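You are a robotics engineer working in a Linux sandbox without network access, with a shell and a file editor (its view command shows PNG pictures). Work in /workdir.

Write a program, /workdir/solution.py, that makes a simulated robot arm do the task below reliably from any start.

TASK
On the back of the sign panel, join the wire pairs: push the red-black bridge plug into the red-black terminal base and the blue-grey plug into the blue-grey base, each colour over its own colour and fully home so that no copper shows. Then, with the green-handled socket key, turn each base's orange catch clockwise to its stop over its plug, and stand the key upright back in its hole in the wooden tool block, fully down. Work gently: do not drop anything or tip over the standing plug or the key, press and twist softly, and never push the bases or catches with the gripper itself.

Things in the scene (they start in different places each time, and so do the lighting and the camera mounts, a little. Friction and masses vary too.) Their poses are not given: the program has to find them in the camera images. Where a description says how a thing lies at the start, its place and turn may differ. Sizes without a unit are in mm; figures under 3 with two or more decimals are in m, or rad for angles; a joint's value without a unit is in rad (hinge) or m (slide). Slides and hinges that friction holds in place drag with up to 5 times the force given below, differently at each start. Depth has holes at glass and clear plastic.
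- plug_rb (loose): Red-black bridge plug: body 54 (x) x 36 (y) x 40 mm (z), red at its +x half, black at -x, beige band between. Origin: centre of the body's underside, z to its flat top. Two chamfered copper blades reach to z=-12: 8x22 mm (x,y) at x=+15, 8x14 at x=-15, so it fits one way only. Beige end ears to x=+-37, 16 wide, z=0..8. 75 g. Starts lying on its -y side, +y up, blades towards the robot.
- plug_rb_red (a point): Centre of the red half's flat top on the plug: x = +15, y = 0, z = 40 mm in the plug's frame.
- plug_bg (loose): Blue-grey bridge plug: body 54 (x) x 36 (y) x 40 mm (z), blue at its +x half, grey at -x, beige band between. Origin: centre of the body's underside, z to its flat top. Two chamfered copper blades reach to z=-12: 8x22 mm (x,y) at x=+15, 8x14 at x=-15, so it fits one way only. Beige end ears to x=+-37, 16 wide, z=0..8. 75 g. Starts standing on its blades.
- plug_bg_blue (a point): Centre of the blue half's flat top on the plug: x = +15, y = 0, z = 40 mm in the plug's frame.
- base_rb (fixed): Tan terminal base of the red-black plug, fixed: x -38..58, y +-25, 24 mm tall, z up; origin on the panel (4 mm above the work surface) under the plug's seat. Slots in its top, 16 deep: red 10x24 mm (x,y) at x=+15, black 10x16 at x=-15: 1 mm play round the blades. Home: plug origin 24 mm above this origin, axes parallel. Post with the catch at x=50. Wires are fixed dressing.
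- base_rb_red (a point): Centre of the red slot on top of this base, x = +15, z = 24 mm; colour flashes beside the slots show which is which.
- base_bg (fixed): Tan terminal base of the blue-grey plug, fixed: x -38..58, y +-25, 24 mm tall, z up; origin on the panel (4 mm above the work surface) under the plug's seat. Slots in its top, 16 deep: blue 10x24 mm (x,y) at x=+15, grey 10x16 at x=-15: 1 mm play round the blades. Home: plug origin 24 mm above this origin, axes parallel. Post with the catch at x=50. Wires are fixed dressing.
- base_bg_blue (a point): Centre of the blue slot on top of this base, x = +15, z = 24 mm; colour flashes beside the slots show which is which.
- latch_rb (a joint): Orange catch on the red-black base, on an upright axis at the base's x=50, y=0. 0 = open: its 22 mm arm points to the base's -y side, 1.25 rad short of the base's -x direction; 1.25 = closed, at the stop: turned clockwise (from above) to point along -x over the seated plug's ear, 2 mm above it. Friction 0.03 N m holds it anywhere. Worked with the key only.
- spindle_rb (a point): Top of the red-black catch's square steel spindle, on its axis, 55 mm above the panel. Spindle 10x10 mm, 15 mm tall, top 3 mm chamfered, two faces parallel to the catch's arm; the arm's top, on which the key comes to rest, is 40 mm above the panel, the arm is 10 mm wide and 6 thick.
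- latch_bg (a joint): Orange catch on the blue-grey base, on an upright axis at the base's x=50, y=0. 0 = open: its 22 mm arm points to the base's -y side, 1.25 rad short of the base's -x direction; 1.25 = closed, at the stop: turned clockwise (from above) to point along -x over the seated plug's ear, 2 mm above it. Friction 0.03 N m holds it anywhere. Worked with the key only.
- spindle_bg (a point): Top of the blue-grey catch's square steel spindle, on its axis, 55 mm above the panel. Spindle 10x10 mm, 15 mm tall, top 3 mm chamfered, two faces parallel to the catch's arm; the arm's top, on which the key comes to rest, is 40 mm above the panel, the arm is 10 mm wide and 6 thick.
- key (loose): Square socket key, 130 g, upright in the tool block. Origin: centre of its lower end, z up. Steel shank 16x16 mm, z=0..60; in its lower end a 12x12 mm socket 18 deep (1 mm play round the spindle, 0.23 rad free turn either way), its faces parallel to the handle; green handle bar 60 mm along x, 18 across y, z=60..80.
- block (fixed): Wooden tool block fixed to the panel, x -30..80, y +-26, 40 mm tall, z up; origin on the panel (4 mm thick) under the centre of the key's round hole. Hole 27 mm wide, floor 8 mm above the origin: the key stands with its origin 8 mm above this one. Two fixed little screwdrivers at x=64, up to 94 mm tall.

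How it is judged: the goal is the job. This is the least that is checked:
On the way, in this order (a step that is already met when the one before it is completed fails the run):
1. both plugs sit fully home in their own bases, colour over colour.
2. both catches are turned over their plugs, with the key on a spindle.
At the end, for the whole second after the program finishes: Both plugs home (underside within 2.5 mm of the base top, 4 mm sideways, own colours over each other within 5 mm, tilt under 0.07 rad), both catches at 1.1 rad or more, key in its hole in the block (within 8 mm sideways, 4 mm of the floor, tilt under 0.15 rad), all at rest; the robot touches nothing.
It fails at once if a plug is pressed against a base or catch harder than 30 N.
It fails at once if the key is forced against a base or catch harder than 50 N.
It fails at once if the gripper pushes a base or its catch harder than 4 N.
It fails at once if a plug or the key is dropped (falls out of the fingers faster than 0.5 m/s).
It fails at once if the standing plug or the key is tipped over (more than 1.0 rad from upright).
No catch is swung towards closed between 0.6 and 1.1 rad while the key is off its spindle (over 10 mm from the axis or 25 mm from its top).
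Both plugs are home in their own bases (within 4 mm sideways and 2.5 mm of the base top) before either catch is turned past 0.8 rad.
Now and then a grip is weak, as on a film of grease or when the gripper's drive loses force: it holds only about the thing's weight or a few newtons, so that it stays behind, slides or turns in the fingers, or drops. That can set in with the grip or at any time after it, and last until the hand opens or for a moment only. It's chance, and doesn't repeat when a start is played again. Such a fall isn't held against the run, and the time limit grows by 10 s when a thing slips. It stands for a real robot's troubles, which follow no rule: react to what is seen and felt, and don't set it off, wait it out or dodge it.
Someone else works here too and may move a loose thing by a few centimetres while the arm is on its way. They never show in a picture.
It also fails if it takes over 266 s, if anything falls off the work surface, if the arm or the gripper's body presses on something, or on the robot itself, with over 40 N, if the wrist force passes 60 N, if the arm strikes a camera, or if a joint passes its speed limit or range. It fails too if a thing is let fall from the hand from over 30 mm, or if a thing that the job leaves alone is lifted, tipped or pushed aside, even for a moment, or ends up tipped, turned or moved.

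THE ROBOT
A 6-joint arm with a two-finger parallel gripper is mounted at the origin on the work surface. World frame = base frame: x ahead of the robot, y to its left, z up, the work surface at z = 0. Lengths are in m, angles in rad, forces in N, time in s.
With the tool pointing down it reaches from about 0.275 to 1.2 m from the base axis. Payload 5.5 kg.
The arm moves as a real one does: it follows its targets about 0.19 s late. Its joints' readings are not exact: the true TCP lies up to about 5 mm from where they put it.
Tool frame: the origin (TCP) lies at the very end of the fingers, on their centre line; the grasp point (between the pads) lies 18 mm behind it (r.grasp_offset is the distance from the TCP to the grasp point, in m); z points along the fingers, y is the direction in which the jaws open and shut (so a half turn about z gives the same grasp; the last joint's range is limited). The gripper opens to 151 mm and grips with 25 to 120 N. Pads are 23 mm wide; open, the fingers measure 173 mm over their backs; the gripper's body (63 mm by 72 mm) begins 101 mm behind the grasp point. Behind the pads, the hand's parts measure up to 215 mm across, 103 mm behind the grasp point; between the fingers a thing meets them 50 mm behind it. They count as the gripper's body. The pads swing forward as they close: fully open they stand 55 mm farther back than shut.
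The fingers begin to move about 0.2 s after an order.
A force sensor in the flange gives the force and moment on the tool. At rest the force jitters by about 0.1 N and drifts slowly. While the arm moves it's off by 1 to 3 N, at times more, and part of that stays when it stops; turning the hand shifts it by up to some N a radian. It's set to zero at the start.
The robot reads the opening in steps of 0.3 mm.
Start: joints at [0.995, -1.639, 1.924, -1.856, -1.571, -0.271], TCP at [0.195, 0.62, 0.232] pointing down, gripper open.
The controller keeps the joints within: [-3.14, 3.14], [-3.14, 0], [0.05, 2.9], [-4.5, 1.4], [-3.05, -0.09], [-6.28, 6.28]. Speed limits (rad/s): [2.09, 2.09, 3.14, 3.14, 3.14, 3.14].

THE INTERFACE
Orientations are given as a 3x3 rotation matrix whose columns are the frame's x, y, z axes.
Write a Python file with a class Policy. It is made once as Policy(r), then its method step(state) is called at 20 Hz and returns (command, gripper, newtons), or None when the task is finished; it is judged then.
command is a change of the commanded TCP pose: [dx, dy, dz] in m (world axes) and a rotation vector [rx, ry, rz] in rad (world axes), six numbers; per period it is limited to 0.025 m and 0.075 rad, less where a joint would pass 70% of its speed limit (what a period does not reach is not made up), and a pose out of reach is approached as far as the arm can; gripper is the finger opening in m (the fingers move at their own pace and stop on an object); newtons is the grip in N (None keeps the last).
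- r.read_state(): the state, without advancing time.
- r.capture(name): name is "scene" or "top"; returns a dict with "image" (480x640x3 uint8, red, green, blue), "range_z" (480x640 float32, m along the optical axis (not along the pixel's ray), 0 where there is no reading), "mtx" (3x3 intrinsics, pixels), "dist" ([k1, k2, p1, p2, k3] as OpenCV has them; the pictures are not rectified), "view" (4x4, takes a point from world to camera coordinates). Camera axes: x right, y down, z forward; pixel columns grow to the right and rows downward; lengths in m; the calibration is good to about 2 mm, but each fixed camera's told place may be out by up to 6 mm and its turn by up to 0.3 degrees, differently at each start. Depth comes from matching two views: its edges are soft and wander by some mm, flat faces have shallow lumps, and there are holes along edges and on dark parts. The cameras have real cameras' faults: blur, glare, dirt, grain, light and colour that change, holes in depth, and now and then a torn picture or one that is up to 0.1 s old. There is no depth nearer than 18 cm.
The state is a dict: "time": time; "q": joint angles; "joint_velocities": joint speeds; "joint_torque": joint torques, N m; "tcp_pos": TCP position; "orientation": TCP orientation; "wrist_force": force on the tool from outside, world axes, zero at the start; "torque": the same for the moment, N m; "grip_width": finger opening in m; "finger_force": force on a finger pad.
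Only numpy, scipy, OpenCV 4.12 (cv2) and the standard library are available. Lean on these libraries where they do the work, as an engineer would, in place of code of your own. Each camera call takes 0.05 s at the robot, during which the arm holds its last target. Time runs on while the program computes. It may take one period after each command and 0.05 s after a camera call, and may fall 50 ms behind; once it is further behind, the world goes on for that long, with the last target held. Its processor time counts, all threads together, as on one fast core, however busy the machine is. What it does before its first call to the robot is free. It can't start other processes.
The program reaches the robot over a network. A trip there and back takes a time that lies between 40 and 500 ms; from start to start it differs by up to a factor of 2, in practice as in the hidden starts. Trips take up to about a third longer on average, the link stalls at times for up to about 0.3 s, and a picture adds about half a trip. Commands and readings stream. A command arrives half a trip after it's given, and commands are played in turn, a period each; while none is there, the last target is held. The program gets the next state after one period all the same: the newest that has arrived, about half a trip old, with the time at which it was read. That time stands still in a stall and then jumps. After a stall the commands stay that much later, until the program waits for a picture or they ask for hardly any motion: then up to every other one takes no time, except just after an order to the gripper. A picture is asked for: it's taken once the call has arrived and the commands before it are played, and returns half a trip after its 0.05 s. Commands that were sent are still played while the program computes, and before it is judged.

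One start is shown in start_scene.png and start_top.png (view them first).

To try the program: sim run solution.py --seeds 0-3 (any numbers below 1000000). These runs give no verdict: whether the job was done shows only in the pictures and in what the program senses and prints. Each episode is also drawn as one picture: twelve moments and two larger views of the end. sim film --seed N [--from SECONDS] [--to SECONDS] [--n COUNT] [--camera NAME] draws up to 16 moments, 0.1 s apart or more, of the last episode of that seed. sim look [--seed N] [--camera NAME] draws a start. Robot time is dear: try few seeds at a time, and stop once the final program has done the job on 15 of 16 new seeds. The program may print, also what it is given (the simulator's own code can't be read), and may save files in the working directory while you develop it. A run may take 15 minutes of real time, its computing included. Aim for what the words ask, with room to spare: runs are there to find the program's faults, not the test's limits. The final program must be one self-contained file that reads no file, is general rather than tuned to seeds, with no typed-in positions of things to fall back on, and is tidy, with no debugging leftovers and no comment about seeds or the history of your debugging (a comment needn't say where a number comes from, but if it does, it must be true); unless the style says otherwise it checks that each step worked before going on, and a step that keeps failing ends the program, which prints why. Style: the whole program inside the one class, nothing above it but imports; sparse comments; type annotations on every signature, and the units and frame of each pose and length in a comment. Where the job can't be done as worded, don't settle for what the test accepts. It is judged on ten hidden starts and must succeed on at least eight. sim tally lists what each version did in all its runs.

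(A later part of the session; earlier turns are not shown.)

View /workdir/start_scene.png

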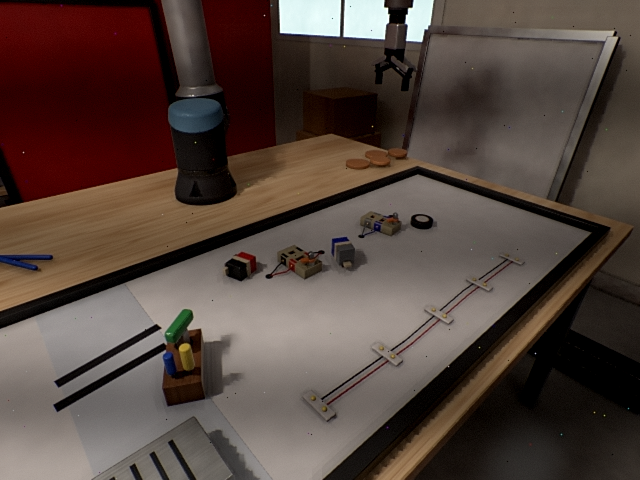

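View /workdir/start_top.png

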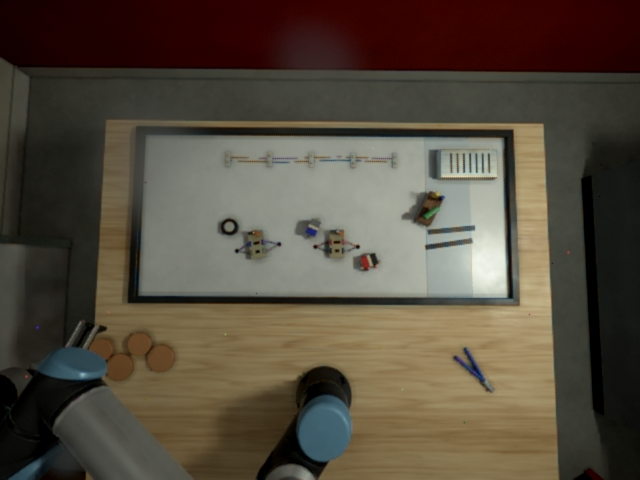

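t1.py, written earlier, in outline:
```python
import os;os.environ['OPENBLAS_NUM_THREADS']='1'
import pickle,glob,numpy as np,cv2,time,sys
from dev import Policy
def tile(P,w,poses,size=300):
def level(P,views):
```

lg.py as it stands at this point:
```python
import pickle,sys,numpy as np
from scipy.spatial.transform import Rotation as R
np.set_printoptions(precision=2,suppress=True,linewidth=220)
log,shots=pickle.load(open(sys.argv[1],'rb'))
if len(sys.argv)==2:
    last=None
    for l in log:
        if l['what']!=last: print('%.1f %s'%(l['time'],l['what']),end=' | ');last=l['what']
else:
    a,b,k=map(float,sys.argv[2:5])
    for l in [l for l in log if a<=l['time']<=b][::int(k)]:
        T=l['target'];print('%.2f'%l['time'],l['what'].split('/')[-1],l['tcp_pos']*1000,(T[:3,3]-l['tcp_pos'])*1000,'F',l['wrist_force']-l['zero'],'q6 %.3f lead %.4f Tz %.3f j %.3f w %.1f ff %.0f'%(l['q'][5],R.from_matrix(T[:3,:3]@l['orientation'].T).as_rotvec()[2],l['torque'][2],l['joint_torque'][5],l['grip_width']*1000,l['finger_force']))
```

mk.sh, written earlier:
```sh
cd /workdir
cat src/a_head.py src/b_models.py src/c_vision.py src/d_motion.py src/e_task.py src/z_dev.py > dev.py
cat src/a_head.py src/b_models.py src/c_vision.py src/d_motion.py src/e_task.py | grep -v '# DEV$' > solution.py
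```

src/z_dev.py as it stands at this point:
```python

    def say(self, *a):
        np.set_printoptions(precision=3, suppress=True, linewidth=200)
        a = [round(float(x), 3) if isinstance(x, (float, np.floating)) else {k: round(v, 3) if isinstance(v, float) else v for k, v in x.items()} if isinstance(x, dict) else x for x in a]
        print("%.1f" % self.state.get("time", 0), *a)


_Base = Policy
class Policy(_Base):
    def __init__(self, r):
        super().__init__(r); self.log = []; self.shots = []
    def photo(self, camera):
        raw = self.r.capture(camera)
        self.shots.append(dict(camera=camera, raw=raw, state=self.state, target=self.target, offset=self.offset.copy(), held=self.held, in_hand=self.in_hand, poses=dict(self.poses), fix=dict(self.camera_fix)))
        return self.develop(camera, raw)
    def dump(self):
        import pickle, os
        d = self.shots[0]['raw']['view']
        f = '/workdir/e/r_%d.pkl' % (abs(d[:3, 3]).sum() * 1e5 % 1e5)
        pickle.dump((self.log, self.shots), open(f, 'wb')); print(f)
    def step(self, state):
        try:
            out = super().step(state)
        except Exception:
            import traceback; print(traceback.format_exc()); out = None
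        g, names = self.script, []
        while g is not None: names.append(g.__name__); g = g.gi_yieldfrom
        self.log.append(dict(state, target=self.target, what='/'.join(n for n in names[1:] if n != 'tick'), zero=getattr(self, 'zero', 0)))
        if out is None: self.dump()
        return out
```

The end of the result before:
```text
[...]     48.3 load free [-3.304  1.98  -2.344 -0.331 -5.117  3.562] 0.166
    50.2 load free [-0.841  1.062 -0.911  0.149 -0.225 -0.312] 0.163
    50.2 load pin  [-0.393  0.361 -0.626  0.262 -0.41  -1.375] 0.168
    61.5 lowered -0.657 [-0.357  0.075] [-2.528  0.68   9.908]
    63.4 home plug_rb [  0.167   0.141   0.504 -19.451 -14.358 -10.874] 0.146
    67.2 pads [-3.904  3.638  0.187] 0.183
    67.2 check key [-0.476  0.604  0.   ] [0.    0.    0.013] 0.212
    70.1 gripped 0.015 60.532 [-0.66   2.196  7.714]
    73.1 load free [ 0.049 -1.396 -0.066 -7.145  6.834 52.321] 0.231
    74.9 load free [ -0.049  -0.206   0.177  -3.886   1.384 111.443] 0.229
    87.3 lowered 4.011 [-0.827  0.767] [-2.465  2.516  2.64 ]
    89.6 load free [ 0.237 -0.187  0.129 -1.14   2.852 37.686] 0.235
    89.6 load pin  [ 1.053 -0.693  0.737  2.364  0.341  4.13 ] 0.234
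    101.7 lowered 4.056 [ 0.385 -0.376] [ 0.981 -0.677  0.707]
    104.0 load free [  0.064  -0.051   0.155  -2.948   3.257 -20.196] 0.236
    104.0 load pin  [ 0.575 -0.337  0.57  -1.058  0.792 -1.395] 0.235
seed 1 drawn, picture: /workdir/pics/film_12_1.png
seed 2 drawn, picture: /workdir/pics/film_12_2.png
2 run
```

```bash
cd /workdir; ls -t e | head -3; cat > rv.py <<'E'
from t1 import *
from scipy.spatial.transform import Rotation as R
def overlay(P,v,poses,ctr,h=45,f=6,vague=True):
    u0,v0=P.project(v,ctr)[0].astype(int)-h;u0=max(u0,0)
    im=cv2.resize((v['image']/v['white'])[v0:v0+2*h,u0:u0+2*h,::-1]**.7*210,None,fx=f,fy=f,interpolation=cv2.INTER_CUBIC).clip(0,255).astype(np.uint8)
    for n,T in poses.items():
        for p in P.models[n]:
            q=(P.project(v,P.carry(T,p['corners']))-[u0,v0]+.5)*f
            if p['paint']!='vague' or vague: cv2.polylines(im,[cv2.convexHull(q.astype(np.int32))],True,(0,0,255) if p['paint']!='vague' else (0,160,0),1)
    return im
def restore(s):
    P=Policy(None);P.camera_fix=s['fix'];P.poses=dict(s['poses']);P.state=s['state'];P.target=s['target'];P.offset=s['offset'].copy();P.held=s['held'];P.in_hand=s['in_hand']
    P.models['hand']=P.hand_model(P.state['grip_width']);P.poses['hand']=P.hand()
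    if P.held: P.poses[P.held]=P.hand()@P.in_hand
    return P,P.develop(s['camera'],s['raw'])
def grid(tl,n=3):
    tl=tl+[tl[0]*0]*(-len(tl)%n);return np.vstack([np.hstack(tl[i:i+n]) for i in range(0,len(tl),n)])
if __name__=='__main__':
    log,shots=pickle.load(open(sys.argv[1],'rb'));tl=[]
    for s in shots[4:]:
        t=s['state']['time']
        if s['camera']=='scene' and any(abs(t-float(a))<.3 for a in sys.argv[2:]):
            P,v=restore(s);c=P.hand()[:3,3]-[0,0,.02]
            tl.append(overlay(P,v,{n:P.poses[n] for n in ('hand',P.held) if n},c))
            if P.held:
                P.sight_load([v],.0004)
                tl.append(overlay(P,v,P.dbg[1],c,vague=False));tl.append(cv2.resize(tile(P,P.dbg[0][0],P.dbg[1],540)[:,1080:],(540,540)))
    cv2.imwrite('z0.png',grid(tl))
E
sed -i 's/        if out is None: self.dump()/        if out is None or state["time"] > 255: self.dump(); return None/' src/z_dev.py; ls -la e
```

```bash
cd /workdir; sim film --seed 2 --from 70 --to 130 --n 8
```

```text
r_72172.pkl
S.pkl
p1.pkl
total 82988
drwxr-xr-x 2 agent agent     4096 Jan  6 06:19 .
drwxr-xr-x 6 agent agent     4096 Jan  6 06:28 ..
-rw-r--r-- 1 agent agent    10748 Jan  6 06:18 S.pkl
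-rw-r--r-- 1 agent agent 65160825 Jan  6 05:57 p1.pkl
-rw-r--r-- 1 agent agent 19793577 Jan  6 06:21 r_72172.pkl
```

```text
picture: /workdir/pics/part_0_2.png
```

View /workdir/pics/part_0_2.png

```bash
cd /workdir; sed -i 's/state\["time"\] > 255/state["time"] > LIMIT/;s/^_Base = Policy/_Base = Policy; LIMIT = 125/' src/z_dev.py; sh mk.sh; sim run dev.py --seeds 2
```

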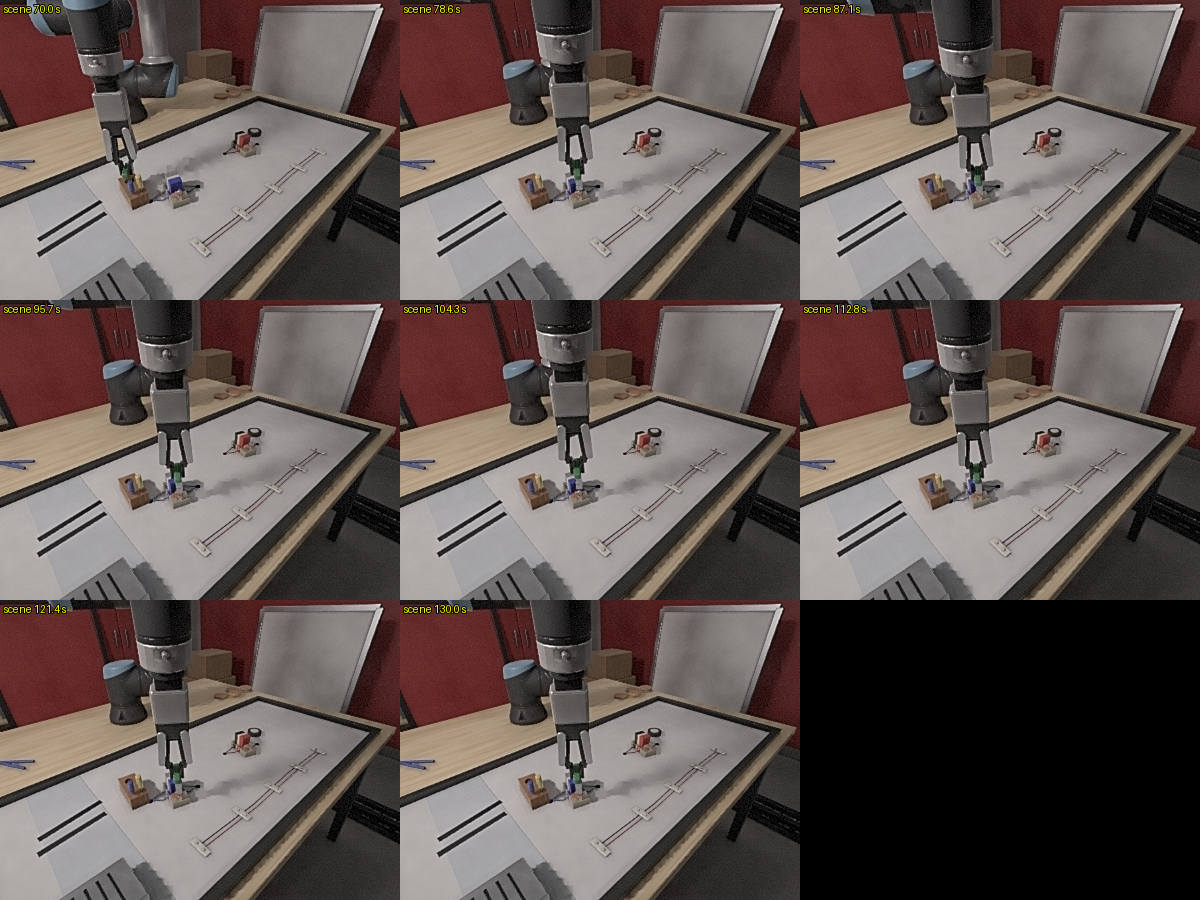

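```text
seed 2: ran (126.49 s, 4.88 s of it while the program computed)
  peaks (forces smoothed over 0.04 s; joint_speed as a share of its limit): {'wrist_N': 16.84, 'joint_speed': 0.5}; upsets: ['plug_rb was moved 19 mm at 6.3 s']
  printed:
    0.0 survey {'key': 0.169, 'block': 0.161, 'plug_bg': 0.17, 'plug_rb': 0.167, 'base_rb': 0.149, 'base_bg': 0.159} {'key': [0.527, -0.268], 'block': [0.529, -0.268], 'plug_bg': [0.442, 0.112], 'plug_rb': [0.477, -0.032], 'base_rb': [0.606, 0.16], 'base_bg': [0.631, -0.181]}
    7.0 pads [ 0.068 -3.987  0.105] 0.144
    7.0 check plug_bg [-0.05 -0.09  0.  ] [0.    0.    0.007] 0.161
    7.0 other plug_bg [-0.07  -0.066  0.   ] [0.    0.    0.006] 0.161
    10.1 gripped 0.034 59.75 [-2.539  0.861  8.096]
    14.8 load free [ -1.147   1.619   0.332  -4.252   4.004 -19.238] 0.18
    16.1 load free [-0.078  0.208  0.01  -0.575  0.354 -3.706] 0.186
    16.1 load pin  [ 0.208  0.013  0.251 -0.524  0.27  -1.633] 0.186
    21.9 lowered -9.146 [-0.173  0.128] [-1.721  1.519  8.707]
    23.0 load free [ 2.138 -1.456 -0.497  0.643  0.056  2.662] 0.188
    23.0 load pin  [ 2.56  -1.776 -0.1    0.916 -0.067  1.314] 0.188
    34.6 lowered -0.439 [-0.206  0.147] [-1.871  1.653  8.204]
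    36.7 home plug_bg [  0.232   0.396   1.078  11.377  10.859 -16.025] 0.171
    39.6 pads [ 3.554 -2.196 -0.251] 0.189
    39.6 check plug_rb [17.23  -8.819  0.   ] [ 0.    -0.    -0.013] 0.161
    39.6 other plug_rb [17.151 -8.756  0.   ] [ 0.    -0.    -0.014] 0.161
    41.4 pads [-0.056 -0.542  0.127] 0.092
    41.4 check plug_rb [0.001 0.007 0.   ] [ 0. -0. -0.] 0.165
    41.4 other plug_rb [-0.054  0.07   0.   ] [ 0.     0.    -0.002] 0.165
    44.6 gripped 0.052 62.865 [0.923 0.183 5.903]
    49.3 load free [-3.227  2.213 -2.409 -0.449 -5.1    3.146] 0.164
    51.1 load free [-0.683  1.08  -0.837  0.233 -0.117 -0.301] 0.158
    51.1 load pin  [-0.229  0.53  -0.497  0.346 -0.154  0.081] 0.161
    62.4 lowered -0.609 [-0.327  0.062] [-2.965  0.817 10.769]
    64.3 home plug_rb [  0.187   0.153   0.439 -21.589 -16.259 -12.542] 0.127
    68.1 pads [-3.754  3.343  0.18 ] 0.174
    68.1 check key [-0.541  0.638  0.   ] [0.    0.    0.011] 0.21
    71.0 gripped 0.015 60.506 [-0.512  1.832  7.642]
    74.0 load free [ 0.004 -1.464 -0.067 -8.348  7.612 56.844] 0.221
    75.9 load free [-0.097 -0.173  0.169 -4.69   3.317 59.968] 0.229
    84.1 lowered -4.417 [-0.167  0.094] [-1.78   1.174 16.661]
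    85.9 load free [ 0.111 -0.075  0.171 -1.378  2.578 47.554] 0.239
    85.9 load pin  [ 0.837 -0.556  0.69   1.367  0.533  2.194] 0.238
    93.0 lowered -4.373 [-0.22   0.072] [-2.108  0.776 16.502]
    94.7 load free [ -0.021  -0.165   0.168  -2.302   3.806 -42.985] 0.24
    94.7 load pin  [ 0.604 -0.504  0.607 -0.817  0.777 -3.456] 0.24
    101.8 lowered -4.336 [-0.179  0.082] [-2.21   0.939 16.425]
    103.5 load free [  0.047  -0.062   0.141  -2.433   3.9   -34.724] 0.245
    103.5 load pin  [ 0.692 -0.398  0.599 -0.588  0.768 -5.391] 0.243
    110.7 lowered -4.353 [-0.192  0.085] [-1.884  0.956 16.448]
    112.5 load free [-0.066 -0.202  0.149 -3.795  3.326 -6.25 ] 0.228
    /workdir/e/r_74117.pkl
seed 2 drawn, picture: /workdir/pics/film_13_2.png
1 run
```

```bash
cd /workdir; python3 rv.py e/r_74117.pkl 14.8 49.3 74 85.9; python3 lg.py e/r_74117.pkl 69.5 72 2; python3 lg.py e/r_74117.pkl 77 85 4;  python3 lg.py e/r_74117.pkl 112 126 10
```

View /workdir/z0.png

```text
14.8 load free [ -1.147   1.619   0.332  -4.252   4.004 -19.238] 0.18
49.3 load free [-0.462 -1.445 -0.288 -0.409 -5.148  2.63 ] 0.144
74.0 load free [ 0.004 -1.464 -0.067 -8.348  7.612 56.844] 0.221
85.9 load free [ 0.111 -0.075  0.171 -1.378  2.578 47.554] 0.239
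85.9 load pin  [ 0.859 -0.578  0.705  1.2    0.579  3.057] 0.238
69.53 settle [ 529.45 -267.35   88.27] [ -0.04   0.04 -16.32] F [-0.46 -2.86  0.87] q6 -0.133 lead -0.0000 Tz -0.032 j -0.001 w 44.0 ff 0
69.63 settle [ 529.4  -267.3    81.47] [ 0.01 -0.   -9.52] F [-0.35 -3.87  1.55] q6 -0.133 lead 0.0000 Tz -0.034 j -0.001 w 44.0 ff 0
69.67 settle [ 529.39 -267.29   79.52] [ 0.02 -0.02 -7.57] F [-0.   -3.37  1.55] q6 -0.133 lead -0.0000 Tz -0.036 j 0.005 w 44.0 ff 0
69.83 settle [ 529.32 -267.22   73.53] [ 0.09 -0.09 -1.58] F [ 0.34 -3.46  0.98] q6 -0.133 lead 0.0000 Tz -0.028 j 0.003 w 44.0 ff 0
69.93 settle [ 529.35 -267.25   72.48] [ 0.06 -0.05 -0.53] F [ 0.12 -3.27  1.68] q6 -0.133 lead 0.0000 Tz -0.033 j 0.001 w 44.0 ff 0
70.03 tare [ 529.38 -267.29   72.14] [ 0.03 -0.02 -0.19] F [ 0.27 -3.27  1.62] q6 -0.133 lead 0.0000 Tz -0.037 j -0.004 w 44.0 ff 0
70.13 tare [ 529.4  -267.29   72.01] [ 0.01 -0.02 -0.06] F [ 0.18 -3.09  1.53] q6 -0.133 lead -0.0000 Tz -0.044 j 0.005 w 44.0 ff 0
70.23 fingers [ 529.41 -267.3    71.98] [ 0.   -0.01 -0.03] F [ 0.02 -0.02 -0.05] q6 -0.133 lead 0.0000 Tz -0.038 j -0.000 w 44.0 ff 0
70.33 fingers [ 529.41 -267.3    71.96] [-0.   -0.01 -0.01] F [ 0.12 -0.02  0.37] q6 -0.133 lead -0.0000 Tz -0.033 j 0.001 w 44.0 ff 0
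70.43 fingers [ 529.41 -267.3    71.96] [ 0.   -0.   -0.01] F [-0.05 -0.02  0.14] q6 -0.133 lead 0.0000 Tz -0.036 j -0.004 w 44.0 ff 0
70.53 fingers [ 529.41 -267.3    71.96] [ 0.   -0.   -0.01] F [-0.15 -0.04 -0.01] q6 -0.133 lead -0.0000 Tz -0.039 j 0.001 w 44.0 ff 0
70.62 fingers [ 529.41 -267.31   71.96] [-0.   -0.   -0.01] F [-0.07 -0.32 -0.08] q6 -0.133 lead 0.0000 Tz -0.034 j 0.004 w 44.0 ff 0
70.73 fingers [ 529.41 -267.3    71.95] [-0. -0. -0.] F [ 0.12 -0.27 -0.04] q6 -0.133 lead 0.0000 Tz -0.039 j 0.000 w 28.2 ff 0
70.83 fingers [ 529.81 -267.47   72.36] [-0.4   0.16 -0.41] F [-0.75  2.1   8.09] q6 -0.133 lead -0.0001 Tz -0.046 j -0.017 w 14.8 ff 60
70.93 fingers [ 529.8  -267.53   72.44] [-0.39  0.22 -0.49] F [-0.51  2.07  7.5 ] q6 -0.133 lead -0.0001 Tz -0.041 j -0.006 w 14.8 ff 61
71.03 relax [ 529.8  -267.53   72.44] [-0.08  0.04 -0.1 ] F [-0.51  1.83  7.64] q6 -0.133 lead -0.0001 Tz -0.045 j 0.007 w 14.8 ff 61
71.13 relax [ 529.8  -267.52   72.44] [-0.  0. -0.] F [-0.4   1.92  7.7 ] q6 -0.133 lead -0.0001 Tz -0.042 j -0.002 w 14.8 ff 61
71.23 glide [ 529.8  -267.52   72.44] [-0.    0.    4.15] F [-0.48  1.8   7.62] q6 -0.133 lead -0.0001 Tz -0.042 j 0.002 w 14.8 ff 61
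71.33 glide [ 529.82 -267.53   72.47] [-0.02  0.01 14.04] F [-0.16  1.62  6.2 ] q6 -0.133 lead -0.0001 Tz -0.042 j 0.000 w 14.8 ff 60
71.43 glide [ 529.84 -267.52   72.53] [-0.05  0.01 25.83] F [-0.59  1.2   3.24] q6 -0.132 lead -0.0000 Tz -0.044 j -0.008 w 14.8 ff 60
71.53 glide [ 529.6  -267.34   73.23] [ 0.2  -0.18 35.05] F [ 0.44  0.01 -2.54] q6 -0.132 lead -0.0000 Tz -0.041 j -0.006 w 14.8 ff 60
71.63 glide [ 529.5  -267.25   77.61] [ 0.3  -0.27 34.83] F [-0.22  0.19 -2.25] q6 -0.132 lead 0.0000 Tz -0.033 j 0.001 w 14.8 ff 60
71.73 glide [ 529.58 -267.32   86.05] [ 0.22 -0.2  27.8 ] F [-0.31 -0.07 -2.14] q6 -0.132 lead 0.0000 Tz -0.031 j -0.008 w 14.8 ff 60
71.83 glide [ 529.74 -267.46   96.28] [ 0.06 -0.06 27.22] F [ 0.28 -0.27 -1.5 ] q6 -0.132 lead -0.0000 Tz -0.024 j -0.004 w 14.8 ff 60
71.93 glide [ 529.89 -267.6   105.03] [-0.09  0.08 33.63] F [-0.13  1.1  -1.2 ] q6 -0.132 lead 0.0000 Tz -0.038 j -0.002 w 14.8 ff 60
77.03 glide [ 688.37 -199.57  132.02] [ 1.55 -1.03  0.15] F [-0.44 -0.31 -1.75] q6 0.101 lead -0.0000 Tz -0.040 j -0.004 w 14.4 ff 60
77.23 glide [ 689.09 -200.05  132.02] [ 1.46 -0.97  0.14] F [ 0.07 -0.58 -1.65] q6 0.100 lead 0.0000 Tz -0.036 j -0.006 w 14.4 ff 60
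77.43 glide [ 689.8  -200.53  132.02] [ 1.18 -0.78  0.14] F [ 0.49 -0.01 -1.62] q6 0.099 lead 0.0000 Tz -0.035 j 0.003 w 14.4 ff 60
77.63 glide [ 690.42 -200.95  132.01] [ 0.7  -0.46 -0.35] F [ 0.22  0.4  -1.61] q6 0.098 lead 0.0000 Tz -0.030 j -0.002 w 14.4 ff 60
77.83 settle [ 690.85 -201.24  132.01] [ 0.27 -0.17 -0.71] F [ 0.29  0.29 -1.46] q6 0.098 lead 0.0000 Tz -0.041 j 0.002 w 14.4 ff 60
78.03 tare [ 691.   -201.33  131.49] [ 0.12 -0.07 -0.19] F [-0.07 -0.15 -1.79] q6 0.098 lead 0.0000 Tz -0.039 j -0.003 w 14.4 ff 60
78.23 lower [ 691.01 -201.34  131.2 ] [ 0.11 -0.07 -0.02] F [ 0.01 -0.02 -0.  ] q6 0.098 lead -0.0000 Tz -0.037 j -0.003 w 14.4 ff 60
78.43 lower [ 691.01 -201.34  131.16] [ 0.11 -0.07 -0.46] F [ 0.07 -0.11  0.32] q6 0.098 lead -0.0000 Tz -0.037 j 0.003 w 14.4 ff 60
78.63 lower [ 691.02 -201.34  131.  ] [ 0.1  -0.06 -0.6 ] F [-0.22 -0.49  0.31] q6 0.098 lead -0.0000 Tz -0.034 j 0.003 w 14.4 ff 60
78.83 lower [ 691.01 -201.34  130.58] [ 0.11 -0.06 -0.6 ] F [-0.06  0.14  0.2 ] q6 0.098 lead 0.0000 Tz -0.035 j 0.000 w 14.4 ff 60
79.03 lower [ 691.02 -201.34  130.26] [ 0.1  -0.06 -0.6 ] F [0.01 0.05 0.43] q6 0.098 lead 0.0000 Tz -0.040 j 0.006 w 14.4 ff 60
79.23 lower [ 691.02 -201.34  129.85] [ 0.1  -0.07 -0.6 ] F [0.27 0.35 0.44] q6 0.098 lead -0.0000 Tz -0.035 j -0.000 w 14.4 ff 60
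79.43 lower [ 691.02 -201.34  129.49] [ 0.1  -0.06 -0.6 ] F [0.14 0.02 0.5 ] q6 0.098 lead -0.0000 Tz -0.037 j -0.000 w 14.4 ff 60
79.63 lower [ 691.01 -201.34  129.12] [ 0.11 -0.07 -0.6 ] F [0.03 0.07 0.22] q6 0.098 lead 0.0000 Tz -0.040 j -0.005 w 14.4 ff 60
79.83 lower [ 691.01 -201.34  128.75] [ 0.11 -0.07 -0.6 ] F [-0.04  0.19  0.47] q6 0.098 lead -0.0000 Tz -0.040 j 0.005 w 14.4 ff 60
80.03 lower [ 691.01 -201.34  128.38] [ 0.11 -0.07 -0.6 ] F [0.05 0.04 0.34] q6 0.098 lead 0.0000 Tz -0.035 j 0.003 w 14.4 ff 60
80.23 lower [ 691.01 -201.34  128.01] [ 0.11 -0.07 -0.6 ] F [ 0.02 -0.07  0.33] q6 0.098 lead -0.0000 Tz -0.040 j -0.002 w 14.4 ff 60
80.43 lower [ 691.02 -201.34  127.65] [ 0.1  -0.07 -0.6 ] F [ 0.24 -0.06  0.43] q6 0.098 lead 0.0000 Tz -0.032 j -0.002 w 14.4 ff 60
80.63 lower [ 691.01 -201.34  127.27] [ 0.11 -0.07 -0.6 ] F [0.01 0.15 0.4 ] q6 0.098 lead 0.0000 Tz -0.036 j -0.001 w 14.4 ff 60
80.83 lower [ 691.01 -201.34  126.91] [ 0.11 -0.07 -0.6 ] F [0.25 0.28 0.51] q6 0.098 lead 0.0000 Tz -0.038 j -0.004 w 14.4 ff 60
81.03 lower [ 691.01 -201.35  126.54] [ 0.11 -0.06 -0.6 ] F [-0.   -0.28  0.64] q6 0.098 lead 0.0000 Tz -0.034 j -0.004 w 14.4 ff 60
81.23 lower [ 691.02 -201.34  126.17] [ 0.1  -0.07 -0.6 ] F [ 0.08 -0.46  0.45] q6 0.098 lead 0.0000 Tz -0.033 j -0.001 w 14.4 ff 60
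81.43 lower [ 691.02 -201.34  125.79] [ 0.11 -0.06 -0.6 ] F [0.06 0.05 0.34] q6 0.098 lead 0.0000 Tz -0.037 j -0.001 w 14.4 ff 60
81.63 lower [ 691.02 -201.34  125.43] [ 0.11 -0.07 -0.6 ] F [ 0.38 -0.09  0.4 ] q6 0.098 lead 0.0000 Tz -0.029 j 0.007 w 14.4 ff 60
81.83 lower [ 691.01 -201.34  125.06] [ 0.11 -0.07 -0.6 ] F [0.05 0.06 0.52] q6 0.098 lead 0.0000 Tz -0.040 j -0.002 w 14.4 ff 60
82.03 lower [ 691.02 -201.33  124.69] [ 0.11 -0.07 -0.6 ] F [ 0.05 -0.32  0.38] q6 0.098 lead -0.0000 Tz -0.037 j 0.000 w 14.4 ff 60
82.23 lower [ 691.02 -201.33  124.32] [ 0.11 -0.07 -0.6 ] F [ 0.35 -0.57  0.43] q6 0.098 lead -0.0000 Tz -0.032 j -0.003 w 14.4 ff 60
82.43 lower [ 691.02 -201.34  123.95] [ 0.11 -0.07 -0.6 ] F [-0.16 -0.44  0.24] q6 0.098 lead -0.0000 Tz -0.041 j -0.000 w 14.4 ff 60
82.63 lower [ 691.01 -201.34  123.58] [ 0.11 -0.07 -3.32] F [ 0.25 -0.31  0.21] q6 0.098 lead 0.0000 Tz -0.039 j -0.001 w 14.4 ff 60
82.83 lower [ 691.05 -201.35  122.99] [ 0.07 -0.05 -6.19] F [ 0.07 -0.22  0.54] q6 0.098 lead -0.0000 Tz -0.037 j -0.001 w 14.4 ff 60
83.03 lower [ 691.04 -201.35  120.01] [ 0.08 -0.05 -3.21] F [-0.04 -0.94  0.81] q6 0.098 lead 0.0000 Tz -0.037 j 0.002 w 14.4 ff 60
83.22 lower [ 691.64 -201.71  118.3 ] [-0.53  0.31 -1.46] F [-2.18  1.57 16.6 ] q6 0.098 lead -0.0000 Tz -0.027 j 0.005 w 14.8 ff 63
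83.43 lower [ 691.86 -201.84  118.14] [-0.8   0.47 -1.23] F [-2.28  1.6  18.11] q6 0.098 lead -0.0000 Tz -0.022 j 0.006 w 14.8 ff 63
83.63 lower [ 691.86 -201.83  118.15] [-0.83  0.47 -1.15] F [-2.46  1.33 18.18] q6 0.098 lead -0.0000 Tz -0.025 j 0.007 w 14.8 ff 63
83.83 lower [ 691.81 -201.8   118.17] [-0.82  0.47 -1.1 ] F [-2.36  1.03 17.59] q6 0.098 lead -0.0000 Tz -0.026 j 0.004 w 14.8 ff 63
84.03 lower [ 691.76 -201.77  118.22] [-0.79  0.46 -1.07] F [-1.73  1.08 16.86] q6 0.098 lead -0.0000 Tz -0.034 j 0.002 w 14.8 ff 63
84.23 relax [ 691.71 -201.74  118.26] [-0.    0.   -0.01] F [-1.86  1.17 16.27] q6 0.098 lead -0.0000 Tz -0.038 j 0.002 w 14.8 ff 63
84.43 glide [ 691.71 -201.73  118.38] [-0.02 -0.    0.62] F [-2.05  1.23 12.75] q6 0.098 lead -0.0000 Tz -0.030 j 0.000 w 14.8 ff 62
84.63 glide [ 691.79 -201.76  118.62] [-0.09  0.04  3.15] F [-2.01  1.14  8.01] q6 0.098 lead -0.0000 Tz -0.034 j 0.007 w 14.8 ff 62
84.83 glide [ 691.54 -201.61  119.21] [ 0.15 -0.11  6.39] F [-0.05  0.29 -0.25] q6 0.098 lead -0.0000 Tz -0.040 j -0.002 w 14.4 ff 60
112.00 glide [ 691.67 -200.37  128.4 ] [ 0.1  -0.06  4.61] F [-0.28 -0.58  0.19] q6 0.100 lead -0.0000 Tz -0.040 j 0.005 w 14.4 ff 60
112.49 settle [ 691.67 -200.37  132.78] [ 0.1  -0.06  0.22] F [ 0.28  0.13 -0.18] q6 0.100 lead 0.0000 Tz -0.038 j 0.002 w 14.4 ff 60
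113.32 settle [ 691.65 -200.54  133.81] [ 0.04 -0.19  0.42] F [-0.12  0.41 -0.04] q6 0.100 lead 0.0000 Tz -0.047 j 0.001 w 14.4 ff 60
113.82 lower [ 691.57 -200.66  134.07] [ 0.12 -0.07 -0.33] F [ 0.1   0.25 -0.01] q6 0.100 lead -0.0000 Tz -0.041 j -0.002 w 14.4 ff 60
114.32 lower [ 691.57 -200.66  133.41] [ 0.11 -0.07 -0.6 ] F [-0.03 -0.13  0.32] q6 0.100 lead -0.0000 Tz -0.041 j 0.005 w 14.4 ff 60
114.82 lower [ 691.57 -200.66  132.49] [ 0.11 -0.07 -0.6 ] F [-0.07 -0.32  0.16] q6 0.100 lead 0.0000 Tz -0.031 j -0.001 w 14.4 ff 60
115.32 lower [ 691.58 -200.66  131.57] [ 0.11 -0.07 -0.6 ] F [ 0.02 -0.18  0.29] q6 0.100 lead -0.0000 Tz -0.037 j -0.009 w 14.4 ff 60
115.82 lower [ 691.57 -200.66  130.65] [ 0.11 -0.07 -0.6 ] F [ 0.11 -0.33  0.52] q6 0.100 lead 0.0000 Tz -0.036 j 0.001 w 14.4 ff 60
116.32 lower [ 691.57 -200.65  129.72] [ 0.11 -0.07 -0.6 ] F [-0.32 -0.3   0.68] q6 0.100 lead -0.0000 Tz -0.040 j 0.008 w 14.4 ff 60
116.81 lower [ 691.57 -200.66  128.81] [ 0.11 -0.07 -0.6 ] F [-0.14 -0.56  0.6 ] q6 0.100 lead 0.0000 Tz -0.038 j 0.006 w 14.4 ff 60
117.32 lower [ 691.57 -200.66  127.87] [ 0.11 -0.07 -0.6 ] F [-0.14 -0.36  0.44] q6 0.100 lead -0.0000 Tz -0.040 j 0.004 w 14.4 ff 60
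117.82 lower [ 691.57 -200.66  126.94] [ 0.11 -0.07 -0.6 ] F [-0.21 -0.22  0.87] q6 0.100 lead 0.0000 Tz -0.037 j 0.001 w 14.4 ff 60
118.32 lower [ 691.62 -200.68  125.36] [ 0.07 -0.04 -5.64] F [-0.27 -0.51  1.18] q6 0.100 lead -0.0000 Tz -0.034 j -0.002 w 14.4 ff 60
118.82 lower [ 691.56 -200.65  119.69] [ 0.13 -0.08  0.04] F [ 0.19 -0.09  0.78] q6 0.100 lead 0.0000 Tz -0.037 j -0.008 w 14.4 ff 60
119.32 lower [ 691.57 -200.66  119.58] [ 0.11 -0.07  0.14] F [ 0.3  -0.11  0.93] q6 0.100 lead 0.0000 Tz -0.037 j -0.004 w 14.4 ff 60
119.82 lower [ 691.58 -200.66  119.58] [ 0.11 -0.07  0.14] F [-0.2  -0.17  0.92] q6 0.100 lead -0.0000 Tz -0.036 j 0.005 w 14.4 ff 60
120.32 lower [ 691.57 -200.66  119.58] [ 0.11 -0.07  0.14] F [ 0.14 -0.23  1.03] q6 0.100 lead 0.0000 Tz -0.032 j 0.008 w 14.4 ff 60
120.82 lower [ 691.57 -200.66  119.58] [ 0.11 -0.07  0.14] F [ 0.32 -0.36  0.78] q6 0.100 lead 0.0000 Tz -0.040 j 0.003 w 14.4 ff 60
121.32 lower [ 691.57 -200.66  119.58] [ 0.11 -0.07  0.14] F [-0.01 -0.23  1.11] q6 0.100 lead -0.0000 Tz -0.039 j -0.002 w 14.4 ff 60
121.82 lower [ 691.57 -200.66  119.58] [ 0.11 -0.06  0.14] F [ 0.2  -0.24  0.95] q6 0.100 lead 0.0000 Tz -0.041 j -0.001 w 14.4 ff 60
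122.32 lower [ 691.57 -200.66  119.58] [ 0.11 -0.07  0.14] F [-0.01 -0.19  0.77] q6 0.100 lead -0.0000 Tz -0.033 j 0.003 w 14.4 ff 60
122.82 lower [ 691.57 -200.66  119.58] [ 0.11 -0.07  0.14] F [ 0.24 -0.3   0.61] q6 0.100 lead 0.0000 Tz -0.037 j -0.004 w 14.4 ff 60
123.32 lower [ 691.57 -200.66  119.58] [ 0.11 -0.07  0.14] F [ 0.22 -0.32  1.04] q6 0.100 lead 0.0000 Tz -0.042 j -0.000 w 14.4 ff 60
123.81 lower [ 691.57 -200.65  119.57] [ 0.12 -0.07  0.15] F [-0.03 -0.23  1.09] q6 0.100 lead 0.0000 Tz -0.031 j 0.002 w 14.4 ff 60
124.32 lower [ 691.57 -200.66  119.58] [ 0.12 -0.07  0.14] F [ 0.12 -0.19  0.93] q6 0.100 lead 0.0000 Tz -0.036 j -0.001 w 14.4 ff 60
124.82 lower [ 691.57 -200.66  119.58] [ 0.12 -0.07  0.14] F [0.26 0.   0.93] q6 0.100 lead 0.0000 Tz -0.039 j 0.003 w 14.4 ff 60
```

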